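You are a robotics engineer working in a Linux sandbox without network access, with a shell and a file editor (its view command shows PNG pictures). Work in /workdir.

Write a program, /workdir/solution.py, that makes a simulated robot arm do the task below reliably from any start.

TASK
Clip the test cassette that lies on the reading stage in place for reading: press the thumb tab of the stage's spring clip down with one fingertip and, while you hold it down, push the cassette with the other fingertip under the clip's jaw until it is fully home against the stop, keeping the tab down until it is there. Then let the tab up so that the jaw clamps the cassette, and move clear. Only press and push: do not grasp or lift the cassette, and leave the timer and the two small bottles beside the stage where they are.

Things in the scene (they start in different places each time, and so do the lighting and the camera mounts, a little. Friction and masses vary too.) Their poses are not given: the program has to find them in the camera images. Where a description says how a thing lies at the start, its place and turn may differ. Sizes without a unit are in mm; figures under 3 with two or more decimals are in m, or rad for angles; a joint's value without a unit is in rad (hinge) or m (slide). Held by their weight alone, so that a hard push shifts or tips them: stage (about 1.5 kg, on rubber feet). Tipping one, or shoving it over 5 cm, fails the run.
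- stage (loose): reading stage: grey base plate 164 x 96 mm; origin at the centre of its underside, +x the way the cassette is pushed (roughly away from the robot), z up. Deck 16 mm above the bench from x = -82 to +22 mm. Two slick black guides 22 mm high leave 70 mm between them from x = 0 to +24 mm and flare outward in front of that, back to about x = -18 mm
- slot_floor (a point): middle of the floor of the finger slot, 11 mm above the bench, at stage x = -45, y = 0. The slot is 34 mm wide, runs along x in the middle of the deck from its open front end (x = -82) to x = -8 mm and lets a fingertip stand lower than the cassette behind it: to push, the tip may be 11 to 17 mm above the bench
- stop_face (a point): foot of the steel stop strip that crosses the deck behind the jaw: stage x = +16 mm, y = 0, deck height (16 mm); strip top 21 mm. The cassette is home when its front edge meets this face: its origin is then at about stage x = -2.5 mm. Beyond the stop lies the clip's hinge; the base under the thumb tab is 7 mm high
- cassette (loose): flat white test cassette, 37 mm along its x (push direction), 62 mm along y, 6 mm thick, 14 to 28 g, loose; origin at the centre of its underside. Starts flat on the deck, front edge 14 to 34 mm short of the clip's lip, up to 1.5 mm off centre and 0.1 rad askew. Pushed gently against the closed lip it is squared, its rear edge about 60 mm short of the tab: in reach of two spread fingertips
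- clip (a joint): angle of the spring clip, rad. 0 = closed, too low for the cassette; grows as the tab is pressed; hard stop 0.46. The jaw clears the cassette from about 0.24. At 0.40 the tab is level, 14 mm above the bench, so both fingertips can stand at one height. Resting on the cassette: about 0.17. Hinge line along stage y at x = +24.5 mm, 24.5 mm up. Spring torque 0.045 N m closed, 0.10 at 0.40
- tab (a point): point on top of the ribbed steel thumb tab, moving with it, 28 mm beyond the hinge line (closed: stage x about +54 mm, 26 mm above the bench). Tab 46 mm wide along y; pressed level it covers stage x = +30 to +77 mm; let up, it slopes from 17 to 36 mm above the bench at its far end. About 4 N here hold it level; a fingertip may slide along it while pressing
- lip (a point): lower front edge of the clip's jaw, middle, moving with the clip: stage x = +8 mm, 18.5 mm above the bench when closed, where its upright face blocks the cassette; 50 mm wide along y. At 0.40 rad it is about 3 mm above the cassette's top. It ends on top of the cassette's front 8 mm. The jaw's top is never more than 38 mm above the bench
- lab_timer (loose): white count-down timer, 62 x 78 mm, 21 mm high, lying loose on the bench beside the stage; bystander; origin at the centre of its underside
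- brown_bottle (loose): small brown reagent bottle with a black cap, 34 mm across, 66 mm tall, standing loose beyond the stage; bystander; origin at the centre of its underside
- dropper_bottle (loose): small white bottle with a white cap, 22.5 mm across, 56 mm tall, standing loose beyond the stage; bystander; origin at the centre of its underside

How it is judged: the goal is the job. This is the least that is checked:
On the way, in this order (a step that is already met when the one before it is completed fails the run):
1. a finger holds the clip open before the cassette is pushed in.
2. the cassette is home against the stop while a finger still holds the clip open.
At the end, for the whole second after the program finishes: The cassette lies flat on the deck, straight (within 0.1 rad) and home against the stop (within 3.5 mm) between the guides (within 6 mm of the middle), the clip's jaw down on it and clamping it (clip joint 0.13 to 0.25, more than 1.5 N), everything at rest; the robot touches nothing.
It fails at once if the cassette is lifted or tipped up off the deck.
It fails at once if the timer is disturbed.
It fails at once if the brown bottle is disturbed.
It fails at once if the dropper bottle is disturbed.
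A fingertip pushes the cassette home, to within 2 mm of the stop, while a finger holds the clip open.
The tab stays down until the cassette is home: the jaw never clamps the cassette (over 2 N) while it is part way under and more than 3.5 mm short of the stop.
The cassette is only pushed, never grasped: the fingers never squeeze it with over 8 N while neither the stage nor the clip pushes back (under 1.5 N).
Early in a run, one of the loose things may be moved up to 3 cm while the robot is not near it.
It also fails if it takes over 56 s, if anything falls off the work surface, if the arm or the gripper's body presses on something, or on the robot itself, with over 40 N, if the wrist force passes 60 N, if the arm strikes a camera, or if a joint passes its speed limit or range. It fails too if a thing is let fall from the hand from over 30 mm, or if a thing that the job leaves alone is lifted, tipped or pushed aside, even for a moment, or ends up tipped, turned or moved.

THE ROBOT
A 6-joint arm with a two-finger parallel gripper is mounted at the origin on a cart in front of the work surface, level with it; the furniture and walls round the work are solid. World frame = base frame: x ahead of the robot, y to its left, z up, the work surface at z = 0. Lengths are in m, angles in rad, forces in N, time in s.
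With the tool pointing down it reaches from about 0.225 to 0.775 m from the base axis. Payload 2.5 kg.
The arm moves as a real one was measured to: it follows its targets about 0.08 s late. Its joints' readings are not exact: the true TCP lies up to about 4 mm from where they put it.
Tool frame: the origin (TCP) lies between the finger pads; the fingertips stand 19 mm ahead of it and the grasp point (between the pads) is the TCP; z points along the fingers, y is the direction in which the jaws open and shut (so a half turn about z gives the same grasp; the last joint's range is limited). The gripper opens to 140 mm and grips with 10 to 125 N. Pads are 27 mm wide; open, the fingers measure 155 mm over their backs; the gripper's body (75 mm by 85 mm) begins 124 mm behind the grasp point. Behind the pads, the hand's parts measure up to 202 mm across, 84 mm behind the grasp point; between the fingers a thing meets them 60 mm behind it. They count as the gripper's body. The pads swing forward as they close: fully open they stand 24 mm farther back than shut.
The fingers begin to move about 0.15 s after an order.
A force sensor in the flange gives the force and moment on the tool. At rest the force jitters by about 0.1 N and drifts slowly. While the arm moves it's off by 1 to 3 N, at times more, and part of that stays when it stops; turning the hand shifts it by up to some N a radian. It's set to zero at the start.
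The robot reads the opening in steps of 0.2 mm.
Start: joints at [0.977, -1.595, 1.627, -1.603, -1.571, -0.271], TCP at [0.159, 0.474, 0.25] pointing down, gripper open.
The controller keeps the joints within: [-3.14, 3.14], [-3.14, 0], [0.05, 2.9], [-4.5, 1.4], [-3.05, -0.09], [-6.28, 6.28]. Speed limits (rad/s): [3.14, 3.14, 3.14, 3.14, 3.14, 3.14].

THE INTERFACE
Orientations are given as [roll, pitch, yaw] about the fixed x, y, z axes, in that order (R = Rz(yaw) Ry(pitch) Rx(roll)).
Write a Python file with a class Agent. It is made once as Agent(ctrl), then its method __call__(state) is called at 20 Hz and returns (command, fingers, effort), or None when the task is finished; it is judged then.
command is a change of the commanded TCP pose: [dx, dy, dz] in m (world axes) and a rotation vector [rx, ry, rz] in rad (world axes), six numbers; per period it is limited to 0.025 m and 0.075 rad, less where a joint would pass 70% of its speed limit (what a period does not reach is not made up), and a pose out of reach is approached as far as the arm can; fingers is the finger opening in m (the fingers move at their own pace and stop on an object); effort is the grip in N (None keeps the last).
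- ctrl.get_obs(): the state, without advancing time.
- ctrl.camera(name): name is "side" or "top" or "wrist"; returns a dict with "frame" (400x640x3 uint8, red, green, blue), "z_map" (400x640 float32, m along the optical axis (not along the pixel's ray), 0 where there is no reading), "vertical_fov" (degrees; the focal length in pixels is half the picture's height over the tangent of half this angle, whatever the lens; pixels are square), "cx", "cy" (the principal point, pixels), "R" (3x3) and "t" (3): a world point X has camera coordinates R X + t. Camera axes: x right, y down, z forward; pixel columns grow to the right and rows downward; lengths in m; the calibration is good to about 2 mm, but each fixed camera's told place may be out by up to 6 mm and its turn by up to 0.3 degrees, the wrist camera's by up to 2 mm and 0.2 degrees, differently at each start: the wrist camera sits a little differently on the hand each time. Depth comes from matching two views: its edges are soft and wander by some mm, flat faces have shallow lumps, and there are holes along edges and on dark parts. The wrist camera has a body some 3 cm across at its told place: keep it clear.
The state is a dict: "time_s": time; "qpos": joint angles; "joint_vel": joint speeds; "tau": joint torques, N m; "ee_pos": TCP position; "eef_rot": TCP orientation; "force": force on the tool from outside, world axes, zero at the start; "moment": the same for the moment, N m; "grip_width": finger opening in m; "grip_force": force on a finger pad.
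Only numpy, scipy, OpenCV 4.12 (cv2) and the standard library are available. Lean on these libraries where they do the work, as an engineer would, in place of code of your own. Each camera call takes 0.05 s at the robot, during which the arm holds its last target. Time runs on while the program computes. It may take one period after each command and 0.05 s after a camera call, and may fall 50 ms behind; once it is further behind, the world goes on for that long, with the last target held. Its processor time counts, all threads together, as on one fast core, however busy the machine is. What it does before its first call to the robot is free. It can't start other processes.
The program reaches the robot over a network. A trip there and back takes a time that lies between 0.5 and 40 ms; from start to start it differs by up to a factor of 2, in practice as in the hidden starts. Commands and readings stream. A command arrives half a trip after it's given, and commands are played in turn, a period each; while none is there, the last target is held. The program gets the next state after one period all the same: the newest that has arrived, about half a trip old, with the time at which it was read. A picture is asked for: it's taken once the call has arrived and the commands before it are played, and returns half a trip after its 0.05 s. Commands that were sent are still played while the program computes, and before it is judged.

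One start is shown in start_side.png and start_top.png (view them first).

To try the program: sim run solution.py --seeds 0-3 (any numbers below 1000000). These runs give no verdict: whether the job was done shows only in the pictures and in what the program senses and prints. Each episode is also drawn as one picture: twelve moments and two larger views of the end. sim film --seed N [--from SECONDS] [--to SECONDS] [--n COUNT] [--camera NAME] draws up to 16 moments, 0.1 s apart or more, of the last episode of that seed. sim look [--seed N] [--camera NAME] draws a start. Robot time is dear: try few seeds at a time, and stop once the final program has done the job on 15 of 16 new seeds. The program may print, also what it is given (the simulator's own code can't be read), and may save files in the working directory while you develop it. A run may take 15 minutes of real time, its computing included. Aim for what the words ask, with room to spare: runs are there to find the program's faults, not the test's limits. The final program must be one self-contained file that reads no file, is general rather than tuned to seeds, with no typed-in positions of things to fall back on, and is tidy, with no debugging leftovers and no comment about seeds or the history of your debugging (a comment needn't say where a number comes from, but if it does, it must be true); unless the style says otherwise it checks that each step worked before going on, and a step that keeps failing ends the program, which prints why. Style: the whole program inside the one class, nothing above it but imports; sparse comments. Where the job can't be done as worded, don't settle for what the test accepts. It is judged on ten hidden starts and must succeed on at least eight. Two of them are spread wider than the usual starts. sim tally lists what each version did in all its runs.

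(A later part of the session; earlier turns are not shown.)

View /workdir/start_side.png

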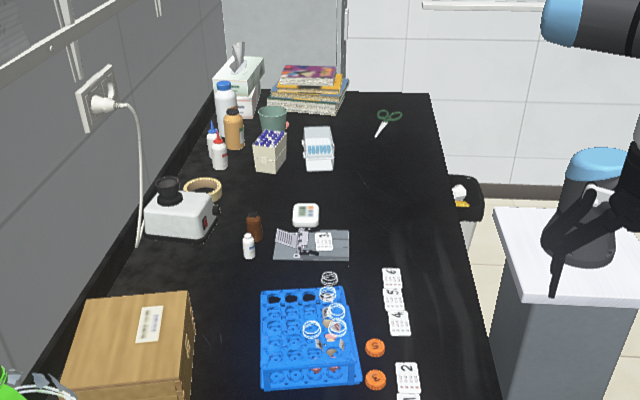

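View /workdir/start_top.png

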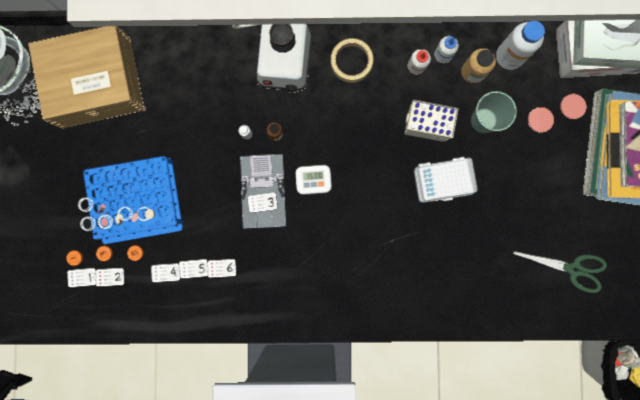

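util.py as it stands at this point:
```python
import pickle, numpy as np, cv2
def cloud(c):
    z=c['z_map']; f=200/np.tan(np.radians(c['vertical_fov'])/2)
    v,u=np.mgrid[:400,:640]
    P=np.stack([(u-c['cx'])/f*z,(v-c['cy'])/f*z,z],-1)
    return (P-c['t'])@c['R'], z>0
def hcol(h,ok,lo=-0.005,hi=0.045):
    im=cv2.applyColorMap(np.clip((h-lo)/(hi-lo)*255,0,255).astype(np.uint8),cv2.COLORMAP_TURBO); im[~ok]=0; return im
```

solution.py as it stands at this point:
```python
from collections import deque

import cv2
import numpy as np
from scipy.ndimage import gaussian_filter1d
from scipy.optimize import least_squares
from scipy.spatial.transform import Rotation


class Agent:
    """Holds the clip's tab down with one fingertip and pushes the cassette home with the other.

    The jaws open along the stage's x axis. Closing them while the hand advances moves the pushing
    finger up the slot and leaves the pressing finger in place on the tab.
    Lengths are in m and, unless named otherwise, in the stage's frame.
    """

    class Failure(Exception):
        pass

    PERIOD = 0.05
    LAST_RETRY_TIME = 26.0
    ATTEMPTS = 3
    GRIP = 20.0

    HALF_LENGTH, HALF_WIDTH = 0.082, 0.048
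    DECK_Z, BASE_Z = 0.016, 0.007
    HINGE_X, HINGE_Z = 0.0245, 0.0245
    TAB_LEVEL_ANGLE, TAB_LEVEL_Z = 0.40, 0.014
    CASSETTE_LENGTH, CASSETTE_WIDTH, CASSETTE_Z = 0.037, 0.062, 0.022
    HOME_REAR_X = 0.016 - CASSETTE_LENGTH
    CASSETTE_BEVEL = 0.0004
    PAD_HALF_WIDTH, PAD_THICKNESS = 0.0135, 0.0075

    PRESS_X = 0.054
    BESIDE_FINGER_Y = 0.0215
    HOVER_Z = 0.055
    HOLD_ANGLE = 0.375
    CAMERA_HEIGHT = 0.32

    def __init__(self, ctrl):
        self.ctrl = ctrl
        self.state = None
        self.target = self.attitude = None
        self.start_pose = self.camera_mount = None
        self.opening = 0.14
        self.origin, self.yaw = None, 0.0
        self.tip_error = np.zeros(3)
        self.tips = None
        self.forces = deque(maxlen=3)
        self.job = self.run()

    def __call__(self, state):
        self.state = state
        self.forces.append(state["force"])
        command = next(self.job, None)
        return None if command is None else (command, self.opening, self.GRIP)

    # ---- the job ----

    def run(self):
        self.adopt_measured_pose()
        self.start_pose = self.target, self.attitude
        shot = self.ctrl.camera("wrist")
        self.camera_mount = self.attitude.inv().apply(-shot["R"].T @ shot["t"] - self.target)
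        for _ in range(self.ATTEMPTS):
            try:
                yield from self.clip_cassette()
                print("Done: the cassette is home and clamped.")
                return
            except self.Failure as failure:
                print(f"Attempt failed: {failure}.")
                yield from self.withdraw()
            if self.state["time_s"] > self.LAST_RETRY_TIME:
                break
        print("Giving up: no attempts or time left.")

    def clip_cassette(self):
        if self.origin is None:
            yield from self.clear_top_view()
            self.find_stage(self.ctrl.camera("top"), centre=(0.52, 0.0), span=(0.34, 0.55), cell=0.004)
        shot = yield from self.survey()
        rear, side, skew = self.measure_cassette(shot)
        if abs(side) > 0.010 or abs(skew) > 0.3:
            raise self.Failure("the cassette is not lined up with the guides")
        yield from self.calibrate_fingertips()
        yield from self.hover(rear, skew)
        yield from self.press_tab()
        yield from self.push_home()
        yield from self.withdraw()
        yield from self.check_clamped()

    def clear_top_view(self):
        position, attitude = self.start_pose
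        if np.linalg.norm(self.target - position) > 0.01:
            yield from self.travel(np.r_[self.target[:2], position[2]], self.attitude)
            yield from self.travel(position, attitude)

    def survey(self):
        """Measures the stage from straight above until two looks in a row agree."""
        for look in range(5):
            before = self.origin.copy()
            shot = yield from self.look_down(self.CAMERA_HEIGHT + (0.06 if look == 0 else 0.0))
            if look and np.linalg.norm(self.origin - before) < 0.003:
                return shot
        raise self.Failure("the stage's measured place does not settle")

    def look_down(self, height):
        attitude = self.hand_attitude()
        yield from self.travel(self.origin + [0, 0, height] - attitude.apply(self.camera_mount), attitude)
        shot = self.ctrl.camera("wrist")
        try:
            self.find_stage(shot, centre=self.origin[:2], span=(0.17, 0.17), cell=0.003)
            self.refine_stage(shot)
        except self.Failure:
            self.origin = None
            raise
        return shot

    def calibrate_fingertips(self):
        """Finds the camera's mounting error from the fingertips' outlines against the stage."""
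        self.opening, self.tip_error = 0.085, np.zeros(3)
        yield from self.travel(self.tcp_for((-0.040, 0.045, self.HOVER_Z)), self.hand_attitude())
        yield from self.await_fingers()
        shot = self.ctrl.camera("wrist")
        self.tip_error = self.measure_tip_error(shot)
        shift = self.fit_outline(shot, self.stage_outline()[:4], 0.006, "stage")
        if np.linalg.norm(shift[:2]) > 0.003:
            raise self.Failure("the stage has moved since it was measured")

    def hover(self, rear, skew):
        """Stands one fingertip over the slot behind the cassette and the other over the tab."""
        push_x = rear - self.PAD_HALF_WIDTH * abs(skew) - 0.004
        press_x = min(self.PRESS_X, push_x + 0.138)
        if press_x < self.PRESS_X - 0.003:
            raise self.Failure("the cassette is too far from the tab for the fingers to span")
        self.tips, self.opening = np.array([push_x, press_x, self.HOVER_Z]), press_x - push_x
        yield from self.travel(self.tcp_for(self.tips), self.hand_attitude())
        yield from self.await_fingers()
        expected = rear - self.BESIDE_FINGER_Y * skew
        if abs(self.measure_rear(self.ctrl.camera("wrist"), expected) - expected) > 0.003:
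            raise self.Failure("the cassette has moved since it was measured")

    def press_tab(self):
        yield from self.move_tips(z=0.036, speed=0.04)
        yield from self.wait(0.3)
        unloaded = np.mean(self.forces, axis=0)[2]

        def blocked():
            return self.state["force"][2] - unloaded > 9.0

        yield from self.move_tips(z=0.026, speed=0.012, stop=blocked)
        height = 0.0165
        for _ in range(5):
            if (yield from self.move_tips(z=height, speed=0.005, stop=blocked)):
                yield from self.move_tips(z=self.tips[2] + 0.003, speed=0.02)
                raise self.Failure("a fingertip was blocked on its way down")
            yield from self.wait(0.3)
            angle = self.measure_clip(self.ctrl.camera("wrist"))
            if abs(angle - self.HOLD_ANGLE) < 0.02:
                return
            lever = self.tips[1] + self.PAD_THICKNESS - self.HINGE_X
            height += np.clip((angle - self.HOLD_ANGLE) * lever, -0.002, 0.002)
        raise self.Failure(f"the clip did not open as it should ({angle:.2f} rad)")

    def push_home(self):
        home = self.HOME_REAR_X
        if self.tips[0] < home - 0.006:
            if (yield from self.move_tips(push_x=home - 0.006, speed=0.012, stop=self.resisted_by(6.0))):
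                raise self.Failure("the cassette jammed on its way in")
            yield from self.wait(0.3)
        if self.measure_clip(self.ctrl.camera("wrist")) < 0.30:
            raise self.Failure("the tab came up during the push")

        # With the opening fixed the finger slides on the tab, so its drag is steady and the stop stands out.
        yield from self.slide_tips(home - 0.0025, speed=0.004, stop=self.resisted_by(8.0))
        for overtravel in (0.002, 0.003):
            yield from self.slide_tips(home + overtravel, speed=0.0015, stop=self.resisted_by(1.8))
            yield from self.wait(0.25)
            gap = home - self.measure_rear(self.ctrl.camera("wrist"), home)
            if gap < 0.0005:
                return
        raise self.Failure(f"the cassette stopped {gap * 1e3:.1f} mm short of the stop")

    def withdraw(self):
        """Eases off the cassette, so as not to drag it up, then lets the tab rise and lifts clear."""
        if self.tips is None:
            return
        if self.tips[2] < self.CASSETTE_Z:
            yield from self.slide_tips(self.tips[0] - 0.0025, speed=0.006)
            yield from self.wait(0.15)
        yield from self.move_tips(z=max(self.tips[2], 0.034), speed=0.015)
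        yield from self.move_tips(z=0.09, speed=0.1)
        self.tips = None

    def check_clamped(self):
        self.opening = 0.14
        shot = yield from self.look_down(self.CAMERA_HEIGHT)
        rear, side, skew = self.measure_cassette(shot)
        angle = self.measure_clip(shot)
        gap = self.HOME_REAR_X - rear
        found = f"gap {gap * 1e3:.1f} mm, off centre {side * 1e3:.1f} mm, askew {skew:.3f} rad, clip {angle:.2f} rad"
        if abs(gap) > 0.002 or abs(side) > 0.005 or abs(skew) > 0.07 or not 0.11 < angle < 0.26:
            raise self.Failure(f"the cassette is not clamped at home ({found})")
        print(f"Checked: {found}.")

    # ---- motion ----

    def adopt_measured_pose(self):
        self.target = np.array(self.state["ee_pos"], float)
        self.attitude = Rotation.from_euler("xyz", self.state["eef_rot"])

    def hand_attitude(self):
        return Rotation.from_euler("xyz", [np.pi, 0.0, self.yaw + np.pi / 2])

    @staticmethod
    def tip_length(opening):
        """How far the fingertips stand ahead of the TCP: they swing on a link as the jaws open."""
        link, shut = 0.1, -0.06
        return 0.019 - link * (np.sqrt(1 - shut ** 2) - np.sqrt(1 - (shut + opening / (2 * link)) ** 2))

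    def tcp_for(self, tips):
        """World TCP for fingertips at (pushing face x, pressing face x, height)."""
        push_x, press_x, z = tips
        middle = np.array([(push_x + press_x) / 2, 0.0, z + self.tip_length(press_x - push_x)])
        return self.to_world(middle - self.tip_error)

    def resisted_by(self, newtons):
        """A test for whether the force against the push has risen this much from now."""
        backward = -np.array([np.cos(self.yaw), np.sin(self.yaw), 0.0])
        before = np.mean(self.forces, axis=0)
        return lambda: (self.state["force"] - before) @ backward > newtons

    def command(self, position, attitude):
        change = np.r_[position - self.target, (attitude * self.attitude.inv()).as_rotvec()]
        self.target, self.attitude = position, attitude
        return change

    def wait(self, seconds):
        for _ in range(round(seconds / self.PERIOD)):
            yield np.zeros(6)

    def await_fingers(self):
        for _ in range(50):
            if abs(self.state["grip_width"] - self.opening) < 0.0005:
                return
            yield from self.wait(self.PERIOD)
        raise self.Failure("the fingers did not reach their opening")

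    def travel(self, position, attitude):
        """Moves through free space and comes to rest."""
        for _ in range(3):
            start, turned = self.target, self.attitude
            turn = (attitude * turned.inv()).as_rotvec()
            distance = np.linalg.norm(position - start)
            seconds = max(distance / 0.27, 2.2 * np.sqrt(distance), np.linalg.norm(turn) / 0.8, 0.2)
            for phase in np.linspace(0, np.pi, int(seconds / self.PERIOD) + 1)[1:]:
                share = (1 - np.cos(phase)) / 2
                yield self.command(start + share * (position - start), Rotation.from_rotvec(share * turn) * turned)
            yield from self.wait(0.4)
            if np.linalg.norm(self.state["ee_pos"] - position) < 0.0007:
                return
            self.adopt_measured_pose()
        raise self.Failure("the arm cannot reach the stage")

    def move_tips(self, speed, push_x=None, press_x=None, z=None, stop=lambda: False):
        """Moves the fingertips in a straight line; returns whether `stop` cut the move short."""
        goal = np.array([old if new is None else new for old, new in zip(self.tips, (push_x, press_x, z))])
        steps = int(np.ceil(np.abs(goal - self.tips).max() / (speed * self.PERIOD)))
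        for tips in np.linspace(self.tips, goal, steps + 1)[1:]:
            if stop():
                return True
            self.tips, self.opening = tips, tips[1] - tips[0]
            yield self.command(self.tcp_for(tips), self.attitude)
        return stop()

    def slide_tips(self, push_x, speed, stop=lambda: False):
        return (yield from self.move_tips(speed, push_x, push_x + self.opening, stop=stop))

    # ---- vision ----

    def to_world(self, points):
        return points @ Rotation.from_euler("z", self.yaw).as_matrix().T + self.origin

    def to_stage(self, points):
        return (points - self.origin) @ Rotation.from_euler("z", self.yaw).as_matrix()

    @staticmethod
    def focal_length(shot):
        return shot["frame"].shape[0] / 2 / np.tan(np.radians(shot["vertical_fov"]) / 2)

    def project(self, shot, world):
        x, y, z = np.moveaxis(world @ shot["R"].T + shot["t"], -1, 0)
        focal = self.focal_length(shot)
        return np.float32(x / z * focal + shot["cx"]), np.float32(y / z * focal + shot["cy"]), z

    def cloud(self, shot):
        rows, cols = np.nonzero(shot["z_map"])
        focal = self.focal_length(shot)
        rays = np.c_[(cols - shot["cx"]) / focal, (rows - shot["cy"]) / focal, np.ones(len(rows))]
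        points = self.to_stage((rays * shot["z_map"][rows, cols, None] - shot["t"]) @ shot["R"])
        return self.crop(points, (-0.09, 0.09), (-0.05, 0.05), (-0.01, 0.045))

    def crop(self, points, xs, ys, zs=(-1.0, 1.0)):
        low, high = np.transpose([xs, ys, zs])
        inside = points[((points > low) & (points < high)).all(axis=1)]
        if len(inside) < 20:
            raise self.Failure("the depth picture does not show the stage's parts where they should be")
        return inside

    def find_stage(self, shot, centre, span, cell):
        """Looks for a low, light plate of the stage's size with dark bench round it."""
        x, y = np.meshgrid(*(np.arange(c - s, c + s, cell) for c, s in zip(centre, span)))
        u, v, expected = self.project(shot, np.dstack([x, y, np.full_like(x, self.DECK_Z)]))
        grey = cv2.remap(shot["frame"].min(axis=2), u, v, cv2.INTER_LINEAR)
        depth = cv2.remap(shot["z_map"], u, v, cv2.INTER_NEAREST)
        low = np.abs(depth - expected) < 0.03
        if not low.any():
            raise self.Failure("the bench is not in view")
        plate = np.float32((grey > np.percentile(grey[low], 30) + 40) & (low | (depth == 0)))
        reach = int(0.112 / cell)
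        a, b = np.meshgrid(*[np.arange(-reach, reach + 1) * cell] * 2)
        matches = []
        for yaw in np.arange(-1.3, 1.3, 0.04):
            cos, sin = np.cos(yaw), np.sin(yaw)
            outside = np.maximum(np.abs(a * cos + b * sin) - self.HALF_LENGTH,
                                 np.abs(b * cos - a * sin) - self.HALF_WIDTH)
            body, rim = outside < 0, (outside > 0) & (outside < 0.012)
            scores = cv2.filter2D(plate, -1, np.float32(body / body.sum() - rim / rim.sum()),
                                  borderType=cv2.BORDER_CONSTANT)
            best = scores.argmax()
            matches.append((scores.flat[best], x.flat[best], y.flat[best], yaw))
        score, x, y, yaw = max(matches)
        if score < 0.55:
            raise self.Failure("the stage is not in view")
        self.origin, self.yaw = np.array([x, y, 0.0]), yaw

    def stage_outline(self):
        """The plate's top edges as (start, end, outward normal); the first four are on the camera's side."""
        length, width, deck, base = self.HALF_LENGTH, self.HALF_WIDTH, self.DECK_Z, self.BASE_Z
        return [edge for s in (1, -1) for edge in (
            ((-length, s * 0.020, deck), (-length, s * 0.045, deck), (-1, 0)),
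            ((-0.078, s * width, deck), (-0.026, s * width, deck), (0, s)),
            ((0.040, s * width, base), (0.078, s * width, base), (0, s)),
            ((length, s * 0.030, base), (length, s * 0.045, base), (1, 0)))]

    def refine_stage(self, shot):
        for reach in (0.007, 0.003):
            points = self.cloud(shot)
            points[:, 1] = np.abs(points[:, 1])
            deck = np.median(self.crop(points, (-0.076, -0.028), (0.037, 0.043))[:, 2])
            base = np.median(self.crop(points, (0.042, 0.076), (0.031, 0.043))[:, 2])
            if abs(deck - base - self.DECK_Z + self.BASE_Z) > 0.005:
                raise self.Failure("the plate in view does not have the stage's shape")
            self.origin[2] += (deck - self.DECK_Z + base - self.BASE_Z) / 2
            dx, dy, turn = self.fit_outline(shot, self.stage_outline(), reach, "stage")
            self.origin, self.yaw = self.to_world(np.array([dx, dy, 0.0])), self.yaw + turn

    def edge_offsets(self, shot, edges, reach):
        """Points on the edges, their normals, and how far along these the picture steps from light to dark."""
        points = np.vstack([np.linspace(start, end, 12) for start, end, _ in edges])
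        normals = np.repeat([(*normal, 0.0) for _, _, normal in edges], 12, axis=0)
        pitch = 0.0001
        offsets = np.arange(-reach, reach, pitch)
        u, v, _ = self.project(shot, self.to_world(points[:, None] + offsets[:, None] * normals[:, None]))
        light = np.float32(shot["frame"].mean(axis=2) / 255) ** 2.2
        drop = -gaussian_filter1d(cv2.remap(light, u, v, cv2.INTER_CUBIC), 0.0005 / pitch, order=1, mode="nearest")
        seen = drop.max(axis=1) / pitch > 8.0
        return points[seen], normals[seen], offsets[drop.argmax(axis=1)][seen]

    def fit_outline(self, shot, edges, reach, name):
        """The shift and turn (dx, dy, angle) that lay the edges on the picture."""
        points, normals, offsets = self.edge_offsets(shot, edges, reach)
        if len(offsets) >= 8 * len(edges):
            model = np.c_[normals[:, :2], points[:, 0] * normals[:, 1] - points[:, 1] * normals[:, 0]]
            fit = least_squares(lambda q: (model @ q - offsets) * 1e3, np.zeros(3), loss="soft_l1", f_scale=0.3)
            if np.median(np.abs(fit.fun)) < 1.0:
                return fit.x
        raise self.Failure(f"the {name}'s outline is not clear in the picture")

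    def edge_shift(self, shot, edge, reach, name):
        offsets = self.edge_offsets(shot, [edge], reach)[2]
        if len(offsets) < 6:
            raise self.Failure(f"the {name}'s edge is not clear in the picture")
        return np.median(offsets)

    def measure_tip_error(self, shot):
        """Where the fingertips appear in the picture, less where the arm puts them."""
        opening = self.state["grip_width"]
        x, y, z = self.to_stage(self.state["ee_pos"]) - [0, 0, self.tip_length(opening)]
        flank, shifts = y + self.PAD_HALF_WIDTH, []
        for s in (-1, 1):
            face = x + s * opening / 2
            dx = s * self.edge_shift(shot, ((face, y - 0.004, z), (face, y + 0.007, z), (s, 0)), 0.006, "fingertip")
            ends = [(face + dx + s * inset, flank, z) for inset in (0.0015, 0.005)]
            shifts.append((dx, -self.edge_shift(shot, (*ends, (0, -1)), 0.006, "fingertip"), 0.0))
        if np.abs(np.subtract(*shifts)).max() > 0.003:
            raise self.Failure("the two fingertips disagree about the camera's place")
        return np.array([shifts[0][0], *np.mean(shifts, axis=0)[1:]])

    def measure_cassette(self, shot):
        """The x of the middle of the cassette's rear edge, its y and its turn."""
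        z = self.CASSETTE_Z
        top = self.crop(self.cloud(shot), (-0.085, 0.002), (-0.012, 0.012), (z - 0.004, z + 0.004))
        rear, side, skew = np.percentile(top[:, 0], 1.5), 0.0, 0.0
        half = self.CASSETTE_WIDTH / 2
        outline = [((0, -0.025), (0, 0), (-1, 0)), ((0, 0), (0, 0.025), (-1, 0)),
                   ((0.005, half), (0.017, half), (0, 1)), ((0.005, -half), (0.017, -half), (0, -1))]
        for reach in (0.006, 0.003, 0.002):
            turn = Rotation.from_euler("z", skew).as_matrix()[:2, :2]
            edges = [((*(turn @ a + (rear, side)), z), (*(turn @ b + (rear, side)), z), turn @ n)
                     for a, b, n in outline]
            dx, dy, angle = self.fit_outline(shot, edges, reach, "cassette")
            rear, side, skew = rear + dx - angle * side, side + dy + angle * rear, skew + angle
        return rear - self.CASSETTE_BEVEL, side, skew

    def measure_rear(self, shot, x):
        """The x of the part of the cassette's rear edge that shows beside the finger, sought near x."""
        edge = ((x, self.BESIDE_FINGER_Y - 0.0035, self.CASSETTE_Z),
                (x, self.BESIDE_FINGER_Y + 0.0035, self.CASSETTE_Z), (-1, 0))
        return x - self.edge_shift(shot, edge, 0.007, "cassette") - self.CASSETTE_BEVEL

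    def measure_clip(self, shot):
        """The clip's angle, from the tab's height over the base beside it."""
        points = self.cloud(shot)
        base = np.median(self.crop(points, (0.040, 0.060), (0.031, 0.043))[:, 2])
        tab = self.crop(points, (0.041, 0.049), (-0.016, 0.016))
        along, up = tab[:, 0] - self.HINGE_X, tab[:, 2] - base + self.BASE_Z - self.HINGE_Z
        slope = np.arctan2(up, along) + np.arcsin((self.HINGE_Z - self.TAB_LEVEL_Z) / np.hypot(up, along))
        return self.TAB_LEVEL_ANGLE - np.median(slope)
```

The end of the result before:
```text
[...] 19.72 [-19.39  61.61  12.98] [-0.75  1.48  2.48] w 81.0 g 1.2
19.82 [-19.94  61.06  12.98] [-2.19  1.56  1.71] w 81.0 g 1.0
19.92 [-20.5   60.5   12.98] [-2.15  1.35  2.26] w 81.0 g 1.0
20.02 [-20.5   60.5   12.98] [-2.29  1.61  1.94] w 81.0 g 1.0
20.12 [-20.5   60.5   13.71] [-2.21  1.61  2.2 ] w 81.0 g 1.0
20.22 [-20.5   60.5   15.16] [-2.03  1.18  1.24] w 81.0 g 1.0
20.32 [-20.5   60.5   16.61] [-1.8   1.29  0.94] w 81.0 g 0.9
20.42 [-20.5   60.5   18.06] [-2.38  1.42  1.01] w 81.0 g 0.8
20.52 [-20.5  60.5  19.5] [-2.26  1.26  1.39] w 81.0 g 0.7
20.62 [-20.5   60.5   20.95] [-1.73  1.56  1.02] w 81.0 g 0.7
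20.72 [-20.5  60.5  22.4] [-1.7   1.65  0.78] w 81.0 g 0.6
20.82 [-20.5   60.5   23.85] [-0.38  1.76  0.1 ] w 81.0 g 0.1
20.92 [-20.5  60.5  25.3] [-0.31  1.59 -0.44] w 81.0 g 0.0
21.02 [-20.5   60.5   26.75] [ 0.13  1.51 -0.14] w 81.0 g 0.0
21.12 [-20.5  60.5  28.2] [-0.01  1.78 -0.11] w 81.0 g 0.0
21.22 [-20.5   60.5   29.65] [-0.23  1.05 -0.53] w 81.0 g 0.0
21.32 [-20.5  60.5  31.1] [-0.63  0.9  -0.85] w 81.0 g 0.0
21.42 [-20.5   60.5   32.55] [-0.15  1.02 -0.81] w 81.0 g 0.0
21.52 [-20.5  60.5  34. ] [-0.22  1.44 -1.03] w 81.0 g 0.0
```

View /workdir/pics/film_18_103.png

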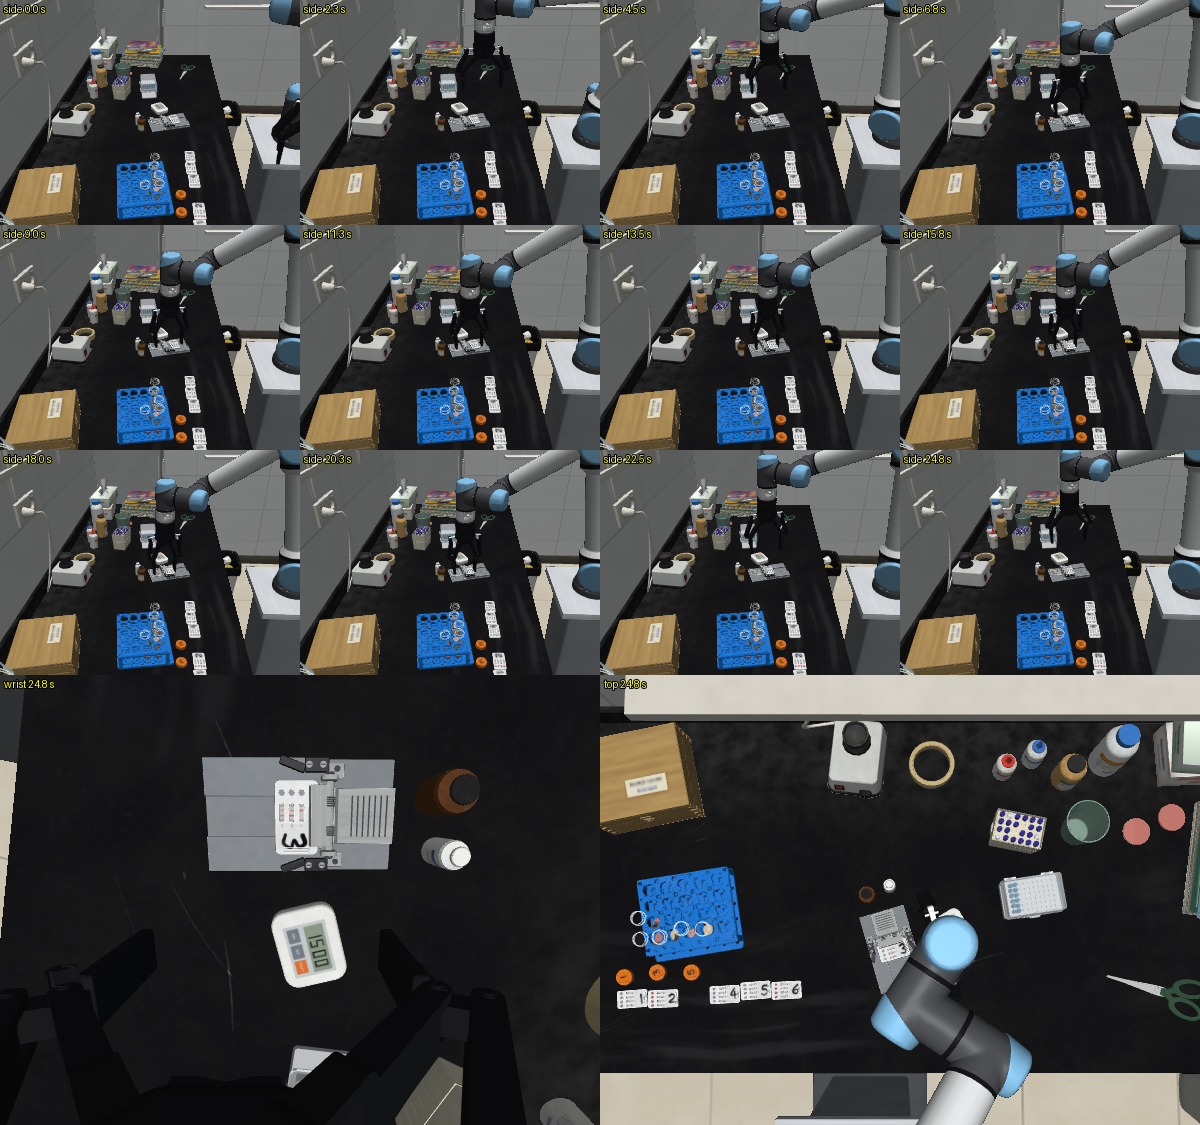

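```bash
cd /workdir; cat > cal.py <<'E'
from util import *
ims=[]
for k in range(6):
    log,pics=pickle.load(open(f'data/r{k}.pkl','rb'))
    c,st=[(c,st) for n,c,st in pics if n=='wrist' and abs(st['grip_width']-.085)<.001][0]
    ims.append(cv2.resize(c['frame'][180:280,195:405,::-1],None,fx=4,fy=4,interpolation=cv2.INTER_CUBIC))
cv2.imwrite('m.png',np.vstack([np.hstack(ims[i:i+2]) for i in (0,2,4)]))
E
python3 cal.py
```

View /workdir/m.png

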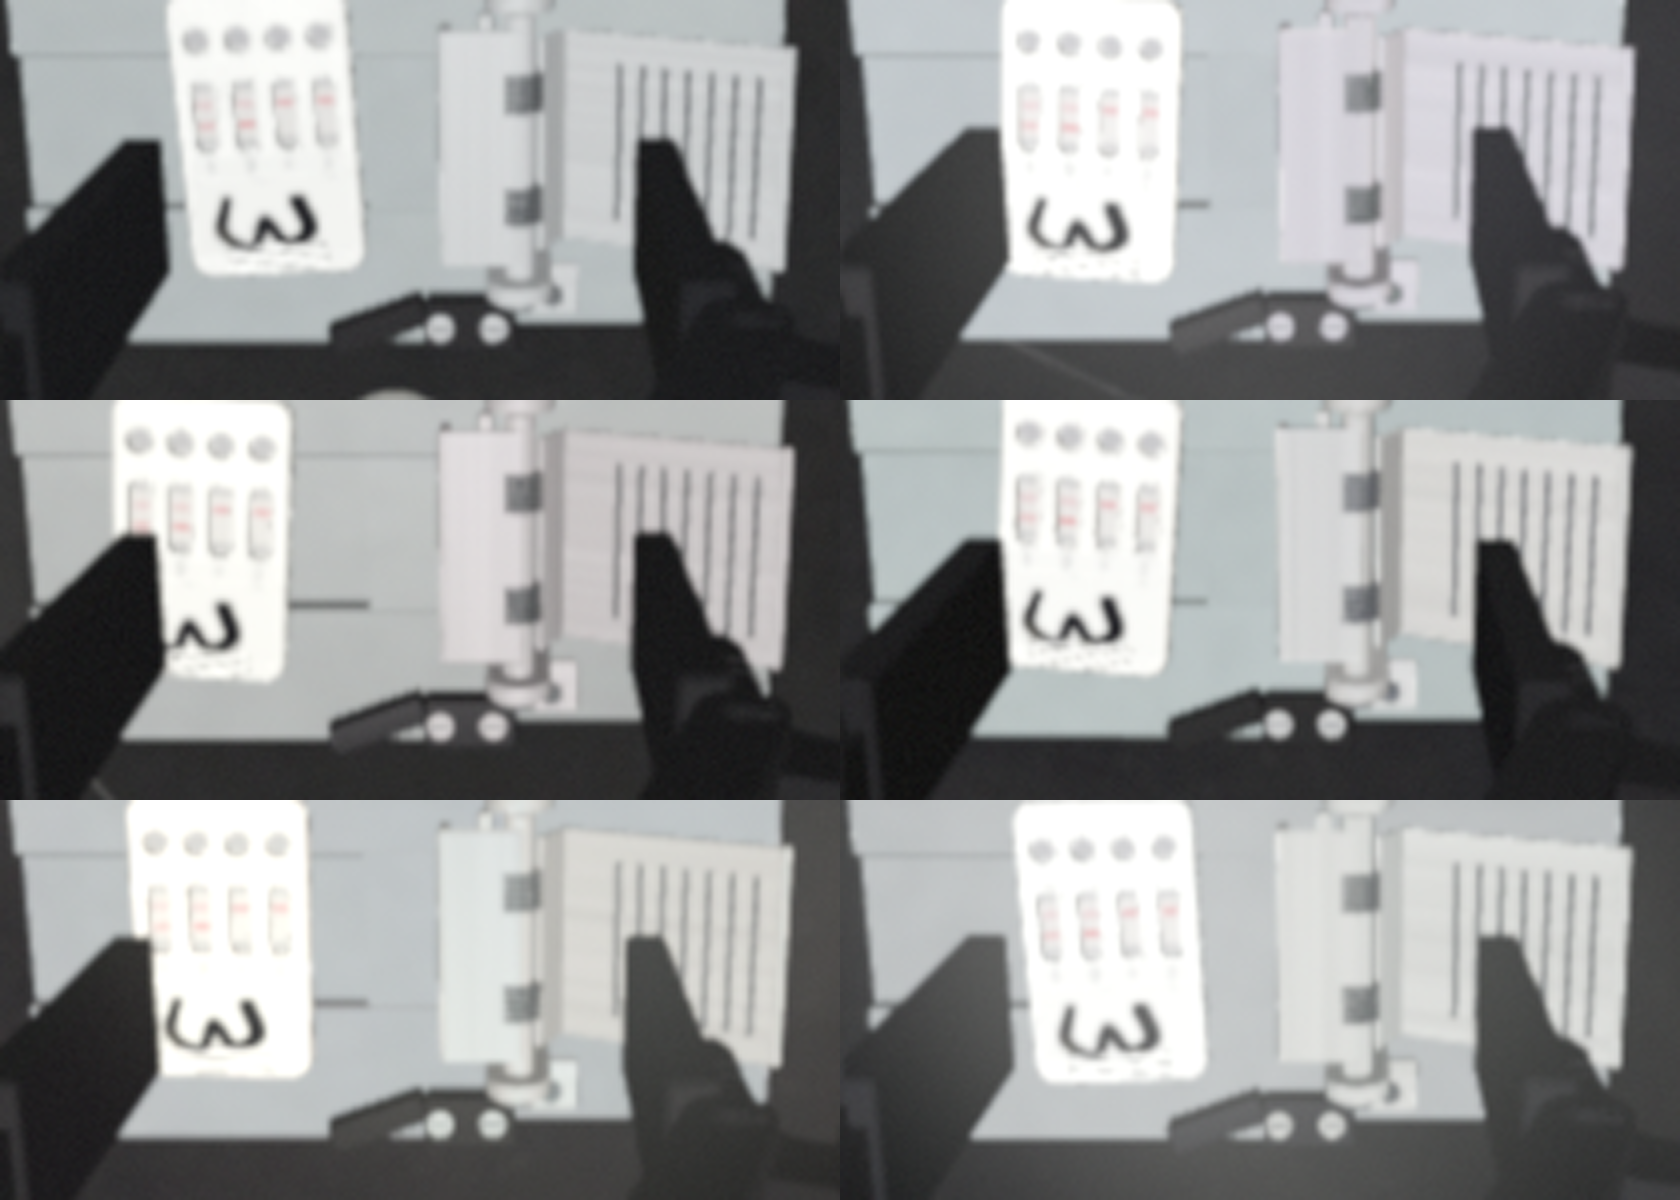

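```bash
cd /workdir; python3 - <<'E'
s=open('solution.py').read()
def rep(a,b):
    global s
    assert s.count(a)==1,a
    s=s.replace(a,b)
a=s.index("        for overtravel in"); b=s.index("    def withdraw")
s=s[:a]+'''        gap = home - self.tips[0]
        for _ in range(3):
            at_stop = self.resisted_by(1.8)
            felt = yield from self.slide_tips(self.tips[0] + max(gap, 0.0) + 0.002, speed=0.0015, stop=at_stop)
            yield from self.wait(0.25)
            gap = home - self.measure_rear(self.ctrl.camera("wrist"), home)
            if (felt or at_stop()) and gap < 0.0005:
                return
        raise self.Failure(f"the cassette did not come up against the stop (gap {gap * 1e3:.1f} mm)")

'''+s[b:]
rep('''    def edge_offsets(self, shot, edges, reach):
        """Points on the edges, their normals, and how far along these the picture steps from light to dark."""
''','''    def edge_offsets(self, shot, edges, reach, last=False):
        """Points on the edges, their normals, and how far along these the picture steps from light to dark.

        Takes the strongest step or, with `last`, the last clear one: the outline of a plain dark thing.
        """
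''')
rep('''        seen = drop.max(axis=1) / pitch > 8.0
        return points[seen], normals[seen], offsets[drop.argmax(axis=1)][seen]
''','''        strongest = drop.max(axis=1)
        steps = (drop == maximum_filter1d(drop, 11)) & (drop >= strongest[:, None] * (0.3 if last else 1.0))
        seen = strongest / pitch > 8.0
        return points[seen], normals[seen], np.where(steps, offsets, -reach).max(axis=1)[seen]
''')
rep("import gaussian_filter1d","import gaussian_filter1d, maximum_filter1d")
rep('''    def edge_shift(self, shot, edge, reach, name):
        offsets = self.edge_offsets(shot, [edge], reach)[2]''','''    def edge_shift(self, shot, edge, reach, name, last=False):
        offsets = self.edge_offsets(shot, [edge], reach, last)[2]''')
rep('''            dx = s * self.edge_shift(shot, ((face, y - 0.004, z), (face, y + 0.007, z), (s, 0)), 0.006, "fingertip")
            ends = [(face + dx + s * inset, flank, z) for inset in (0.0015, 0.005)]
            shifts.append((dx, -self.edge_shift(shot, (*ends, (0, -1)), 0.006, "fingertip"), 0.0))
''','''            ends = [(face, y + along, z) for along in (-0.004, 0.007)]
            dx = s * self.edge_shift(shot, (*ends, (s, 0)), 0.006, "fingertip", last=True)
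            ends = [(face + dx + s * inset, flank, z) for inset in (0.0015, 0.005)]
            dy = -self.edge_shift(shot, (*ends, (0, -1)), 0.006, "fingertip", last=True)
            shifts.append((dx, dy, 0.0))
''')
rep("np.subtract(*shifts)).max() > 0.003","np.subtract(*shifts)).max() > 0.0025")
open('solution.py','w').write(s)
E
cat > off3.py <<'E'
from util import *; from solution import Agent
np.set_printoptions(precision=2,suppress=True,linewidth=150)
for k in range(6):
    log,pics=pickle.load(open(f'data/r{k}.pkl','rb')); a=Agent(None)
    a.find_stage([c for n,c,st in pics if n=='top'][0],(.52,0),(.34,.55),.004)
    for c in [c for n,c,st in pics if n=='wrist' and .105<st['ee_pos'][2]<.2][:2]: a.find_stage(c,a.origin[:2],(.17,.17),.003); a.refine_stage(c)
    c,a.state=[(c,st) for n,c,st in pics if n=='wrist' and abs(st['grip_width']-.085)<.001][0]
    o=a.edge_offsets; R=[]
    def w(*x): r=o(*x); R.append((np.median(r[2])*1e3,np.ptp(r[2])*1e3)); return r
    a.edge_offsets=w
    print(k,a.measure_tip_error(c)*1e3,np.array(R).T.ravel())
E
python3 off3.py; cat solution.py tail.py > dev.py; sim run dev.py --seeds 103
```

```text
0 [ 0.1 -2.6  0. ] [-0.1  2.8  1.2  2.4  0.3  0.1  0.2  0. ]
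1 [ 0.1 -0.5  0. ] [-0.1  0.5  0.6  0.5  0.2  0.   0.1  0.1]
2 [-0.6  -1.38  0.  ] [0.6  1.55 0.9  1.2  0.2  0.1  0.1  0.1 ]
3 [ 0.3 -2.6  0. ] [-0.3  2.5  1.1  2.7  0.2  0.2  0.1  0.1]
4 [-1.9  -2.13  0.  ] [ 1.9   2.25 -0.35  2.    0.2   0.4   0.1   0.1 ]
5 [ 0.9  -1.95  0.  ] [-0.9  1.9  1.4  2.   0.3  0.   0.2  0.1]
seed 103: ran (22.76 s, 0.57 s of it while the program computed)
  peaks (forces smoothed over 0.04 s; joint_speed as a share of its limit): {'wrist_N': 7.57, 'joint_speed': 0.5}
  printed:
    4.4 measure_cassette [-0.0456 -0.0018  0.0325] None [ 0.4918 -0.0804 -0.    ] 0.287
    5.7 measure_tip_error [ 0.0009 -0.002   0.    ] None [ 0.4918 -0.0804 -0.    ] 0.287
    6.4 measure_rear -0.0464 [-50.1  54.   55. ] [ 0.4918 -0.0804 -0.    ] 0.287
    10.3 measure_clip 0.2731 [-50.1  54.   16.5] [ 0.4918 -0.0804 -0.    ] 0.287
    11.1 measure_clip 0.3386 [-50.1  54.   14.5] [ 0.4918 -0.0804 -0.    ] 0.287
    11.8 measure_clip 0.3698 [-50.1  54.   13.2] [ 0.4918 -0.0804 -0.    ] 0.287
    14.1 measure_clip 0.3742 [-27.   54.   13.2] [ 0.4918 -0.0804 -0.    ] 0.287
    17.4 measure_rear -0.0207 [-20.3  60.6  13.2] [ 0.4918 -0.0804 -0.    ] 0.287
    21.2 measure_cassette [-0.0209 -0.0014 -0.0058] None [ 4.918e-01 -8.040e-02 -1.000e-04] 0.285
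    21.2 measure_clip 0.1625 None [ 4.918e-01 -8.040e-02 -1.000e-04] 0.285
    Checked: gap -0.1 mm, off centre -1.4 mm, askew -0.006 rad, clip 0.16 rad.
    Done: the cassette is home and clamped.
    log 6
seed 103 drawn, picture: /workdir/pics/film_20_103.png
1 run
```

```bash
cd /workdir; sed -i 's/np.subtract(\*shifts)).max() > 0.0025/np.subtract(*shifts)).max() > 0.003/' solution.py; sim run solution.py --seeds 2000-2007 | grep -v drawn
```

```text
seed 2000: ran (23.41 s, 0.52 s of it while the program computed)
  peaks (forces smoothed over 0.04 s; joint_speed as a share of its limit): {'wrist_N': 8.39, 'joint_speed': 0.37}
  printed:
    Checked: gap -0.4 mm, off centre -0.5 mm, askew -0.005 rad, clip 0.16 rad.
    Done: the cassette is home and clamped.
seed 2001: ran (23.17 s, 0.52 s of it while the program computed)
  peaks (forces smoothed over 0.04 s; joint_speed as a share of its limit): {'wrist_N': 8.01, 'joint_speed': 0.5}
  printed:
    Checked: gap -0.5 mm, off centre -1.7 mm, askew -0.004 rad, clip 0.16 rad.
    Done: the cassette is home and clamped.
seed 2002: ran (22.54 s, 0.51 s of it while the program computed)
  peaks (forces smoothed over 0.04 s; joint_speed as a share of its limit): {'wrist_N': 8.67, 'joint_speed': 0.32}
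  printed:
    Checked: gap -0.3 mm, off centre 0.1 mm, askew -0.003 rad, clip 0.16 rad.
    Done: the cassette is home and clamped.
seed 2003: ran (23.17 s, 0.52 s of it while the program computed)
  peaks (forces smoothed over 0.04 s; joint_speed as a share of its limit): {'wrist_N': 7.73, 'joint_speed': 0.43}
  printed:
    Checked: gap -0.3 mm, off centre 0.1 mm, askew -0.010 rad, clip 0.17 rad.
    Done: the cassette is home and clamped.
seed 2004: ran (22.82 s, 0.53 s of it while the program computed)
  peaks (forces smoothed over 0.04 s; joint_speed as a share of its limit): {'wrist_N': 7.63, 'joint_speed': 0.41}
  printed:
    Checked: gap -0.2 mm, off centre -1.2 mm, askew -0.006 rad, clip 0.18 rad.
    Done: the cassette is home and clamped.
seed 2005: ran (23.9 s, 0.51 s of it while the program computed)
  peaks (forces smoothed over 0.04 s; joint_speed as a share of its limit): {'wrist_N': 7.34, 'joint_speed': 0.41}
  printed:
    Checked: gap -0.1 mm, off centre -0.4 mm, askew -0.002 rad, clip 0.15 rad.
    Done: the cassette is home and clamped.
seed 2006: ran (23.41 s, 0.53 s of it while the program computed)
  peaks (forces smoothed over 0.04 s; joint_speed as a share of its limit): {'wrist_N': 8.81, 'joint_speed': 0.33}
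  printed:
    Checked: gap -0.1 mm, off centre 1.6 mm, askew 0.003 rad, clip 0.14 rad.
    Done: the cassette is home and clamped.
seed 2007: ran (23.77 s, 0.5 s of it while the program computed)
  peaks (forces smoothed over 0.04 s; joint_speed as a share of its limit): {'wrist_N': 8.04, 'joint_speed': 0.39}
  printed:
    Checked: gap -0.1 mm, off centre 1.1 mm, askew -0.005 rad, clip 0.17 rad.
    Done: the cassette is home and clamped.
8 run
```

```bash
cd /workdir; sim run solution.py --seeds 2008-2015; sim tally; sim film --seed 2006 --from 8 --to 20 --n 12 --camera wrist
```

```text
seed 2008: ran (23.43 s, 0.57 s of it while the program computed)
  peaks (forces smoothed over 0.04 s; joint_speed as a share of its limit): {'wrist_N': 7.77, 'joint_speed': 0.34}
  printed:
    Checked: gap -0.1 mm, off centre -0.5 mm, askew -0.001 rad, clip 0.17 rad.
    Done: the cassette is home and clamped.
seed 2009: ran (23.11 s, 0.54 s of it while the program computed)
  peaks (forces smoothed over 0.04 s; joint_speed as a share of its limit): {'wrist_N': 7.43, 'joint_speed': 0.36}
  printed:
    Checked: gap -0.2 mm, off centre 0.0 mm, askew -0.004 rad, clip 0.15 rad.
    Done: the cassette is home and clamped.
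seed 2010: ran (22.32 s, 0.58 s of it while the program computed)
  peaks (forces smoothed over 0.04 s; joint_speed as a share of its limit): {'wrist_N': 8.38, 'joint_speed': 0.35}
  printed:
    Checked: gap -0.1 mm, off centre -1.3 mm, askew -0.001 rad, clip 0.17 rad.
    Done: the cassette is home and clamped.
seed 2011: ran (23.52 s, 0.59 s of it while the program computed)
  peaks (forces smoothed over 0.04 s; joint_speed as a share of its limit): {'wrist_N': 8.88, 'joint_speed': 0.46}
  printed:
    Checked: gap -0.1 mm, off centre -1.4 mm, askew -0.003 rad, clip 0.16 rad.
    Done: the cassette is home and clamped.
seed 2012: ran (23.49 s, 0.53 s of it while the program computed)
  peaks (forces smoothed over 0.04 s; joint_speed as a share of its limit): {'wrist_N': 8.23, 'joint_speed': 0.38}
  printed:
    Checked: gap -0.5 mm, off centre 1.2 mm, askew -0.008 rad, clip 0.16 rad.
    Done: the cassette is home and clamped.
seed 2013: ran (23.04 s, 0.53 s of it while the program computed)
  peaks (forces smoothed over 0.04 s; joint_speed as a share of its limit): {'wrist_N': 7.13, 'joint_speed': 0.49}
  printed:
    Checked: gap -0.2 mm, off centre -1.2 mm, askew -0.008 rad, clip 0.16 rad.
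    Done: the cassette is home and clamped.
seed 2014: ran (22.35 s, 0.56 s of it while the program computed)
  peaks (forces smoothed over 0.04 s; joint_speed as a share of its limit): {'wrist_N': 7.98, 'joint_speed': 0.41}
  printed:
    Checked: gap -0.1 mm, off centre 0.3 mm, askew -0.005 rad, clip 0.17 rad.
    Done: the cassette is home and clamped.
seed 2015: ran (24.03 s, 0.53 s of it while the program computed)
  peaks (forces smoothed over 0.04 s; joint_speed as a share of its limit): {'wrist_N': 8.15, 'joint_speed': 0.51}
  printed:
    Checked: gap -0.3 mm, off centre -2.3 mm, askew -0.007 rad, clip 0.16 rad.
    Done: the cassette is home and clamped.
seed 2008 drawn, picture: /workdir/pics/film_36_2008.png
seed 2009 drawn, picture: /workdir/pics/film_36_2009.png
seed 2010 drawn, picture: /workdir/pics/film_36_2010.png
seed 2011 drawn, picture: /workdir/pics/film_36_2011.png
seed 2012 drawn, picture: /workdir/pics/film_36_2012.png
seed 2013 drawn, picture: /workdir/pics/film_36_2013.png
seed 2014 drawn, picture: /workdir/pics/film_36_2014.png
seed 2015 drawn, picture: /workdir/pics/film_36_2015.png
8 run
version 1, probe0.py: 3 runs, on seeds 0-2; peak wrist force 0 N, highest fall 0 mm, largest shift of a thing to be left alone 0 mm
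version 2, probe1.py: 1 runs, on seeds 0; peak wrist force 29 N, highest fall 0 mm, largest shift of a thing to be left alone 0 mm
version 3, dev.py: 1 runs, on seeds 0; peak wrist force 9 N, highest fall 0 mm, largest shift of a thing to be left alone 0 mm
version 4, dev.py: 4 runs, on seeds 1-4; peak wrist force 9 N, highest fall 0 mm, largest shift of a thing to be left alone 0 mm
version 5, dev.py: 1 runs, on seeds 5; peak wrist force 8 N, highest fall 0 mm, largest shift of a thing to be left alone 0 mm
version 6, solution.py: 8 runs, on seeds 100-107; peak wrist force 9 N, highest fall 0 mm, largest shift of a thing to be left alone 0 mm
version 7, dev.py: 1 runs, on seeds 103; peak wrist force 7 N, highest fall 0 mm, largest shift of a thing to be left alone 0 mm
version 8, dev.py: 1 runs, on seeds 103; peak wrist force 8 N, highest fall 0 mm, largest shift of a thing to be left alone 0 mm
version 9, solution.py as it stands: 16 runs, on seeds 2000-2015; peak wrist force 9 N, highest fall 0 mm, largest shift of a thing to be left alone 0 mm
picture: /workdir/pics/part_0_2006.png
```

View /workdir/pics/part_0_2006.png

```bash
cd /workdir; python3 -c "
import cv2,glob,numpy as np
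ims=[]
for s in range(2000,2016):
    im=cv2.imread(glob.glob(f'pics/film_*_{s}.png')[0])[735:1005,170:530].copy(); cv2.putText(im,str(s),(3,15),0,.5,(0,255,255),1); ims.append(im)
cv2.imwrite('m.png',np.vstack([np.hstack(ims[i:i+4]) for i in range(0,16,4)]))"; rm -f dev.py inj.py tail.py probe?.py off*.py cal.py rect.py pv.py tr.py util.py m2.png; rm -rf data __pycache__; ls
```

View /workdir/m.png

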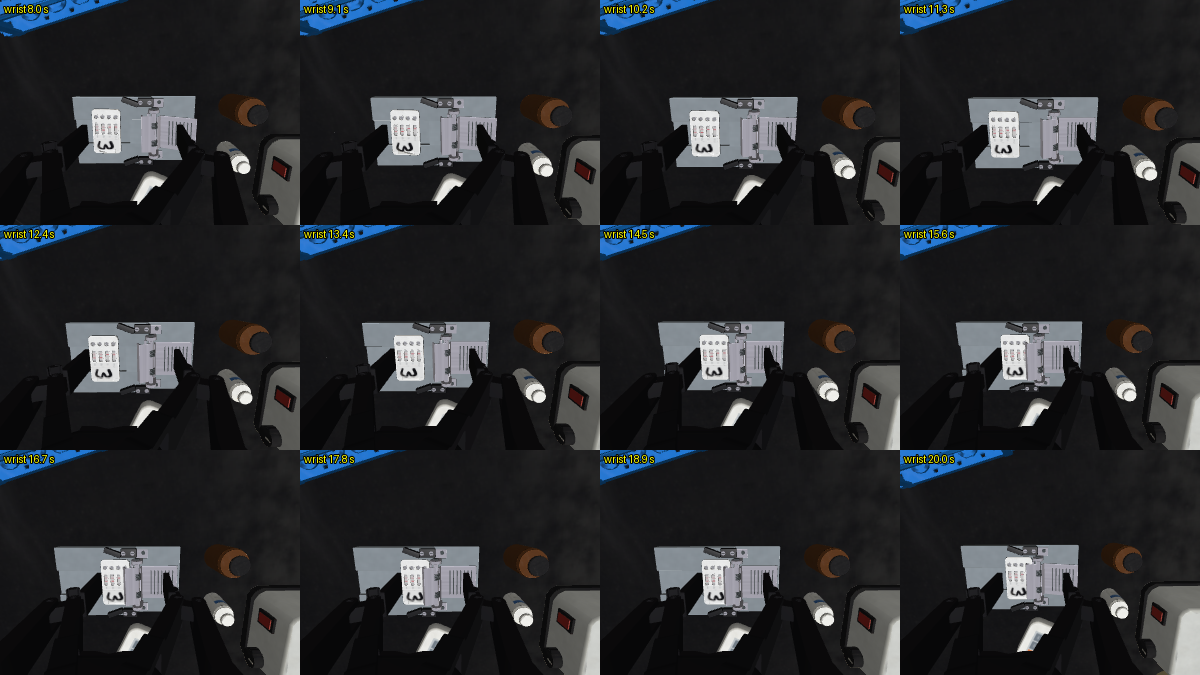

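```text
m.png
pics
solution.py
start_side.png
start_top.png
```

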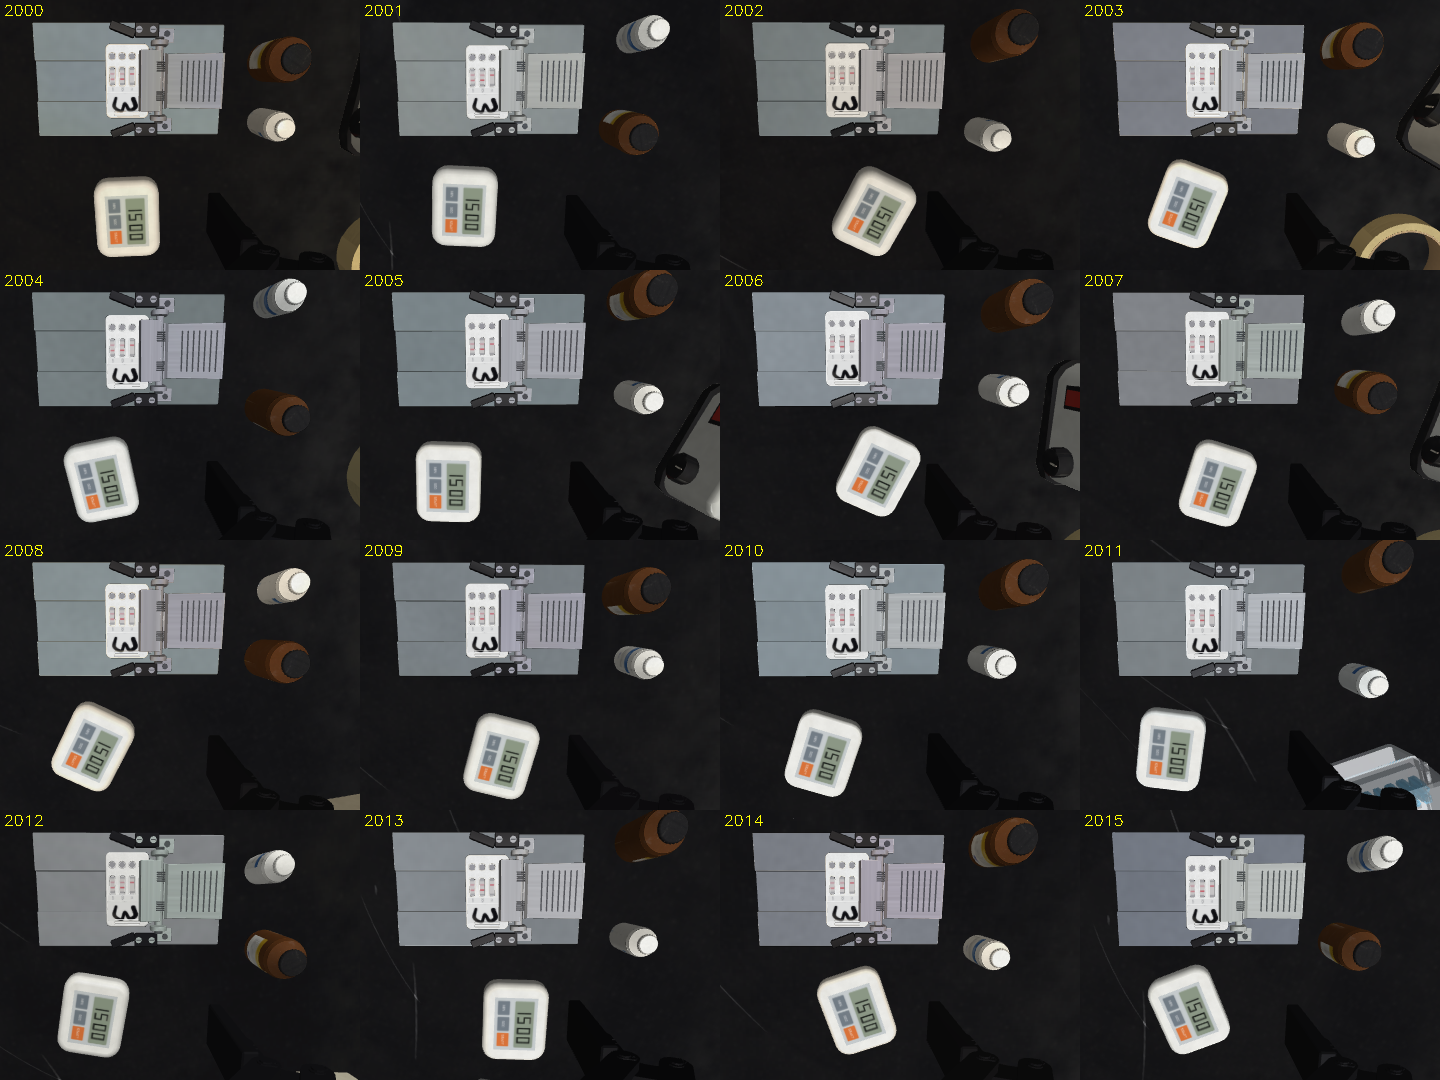

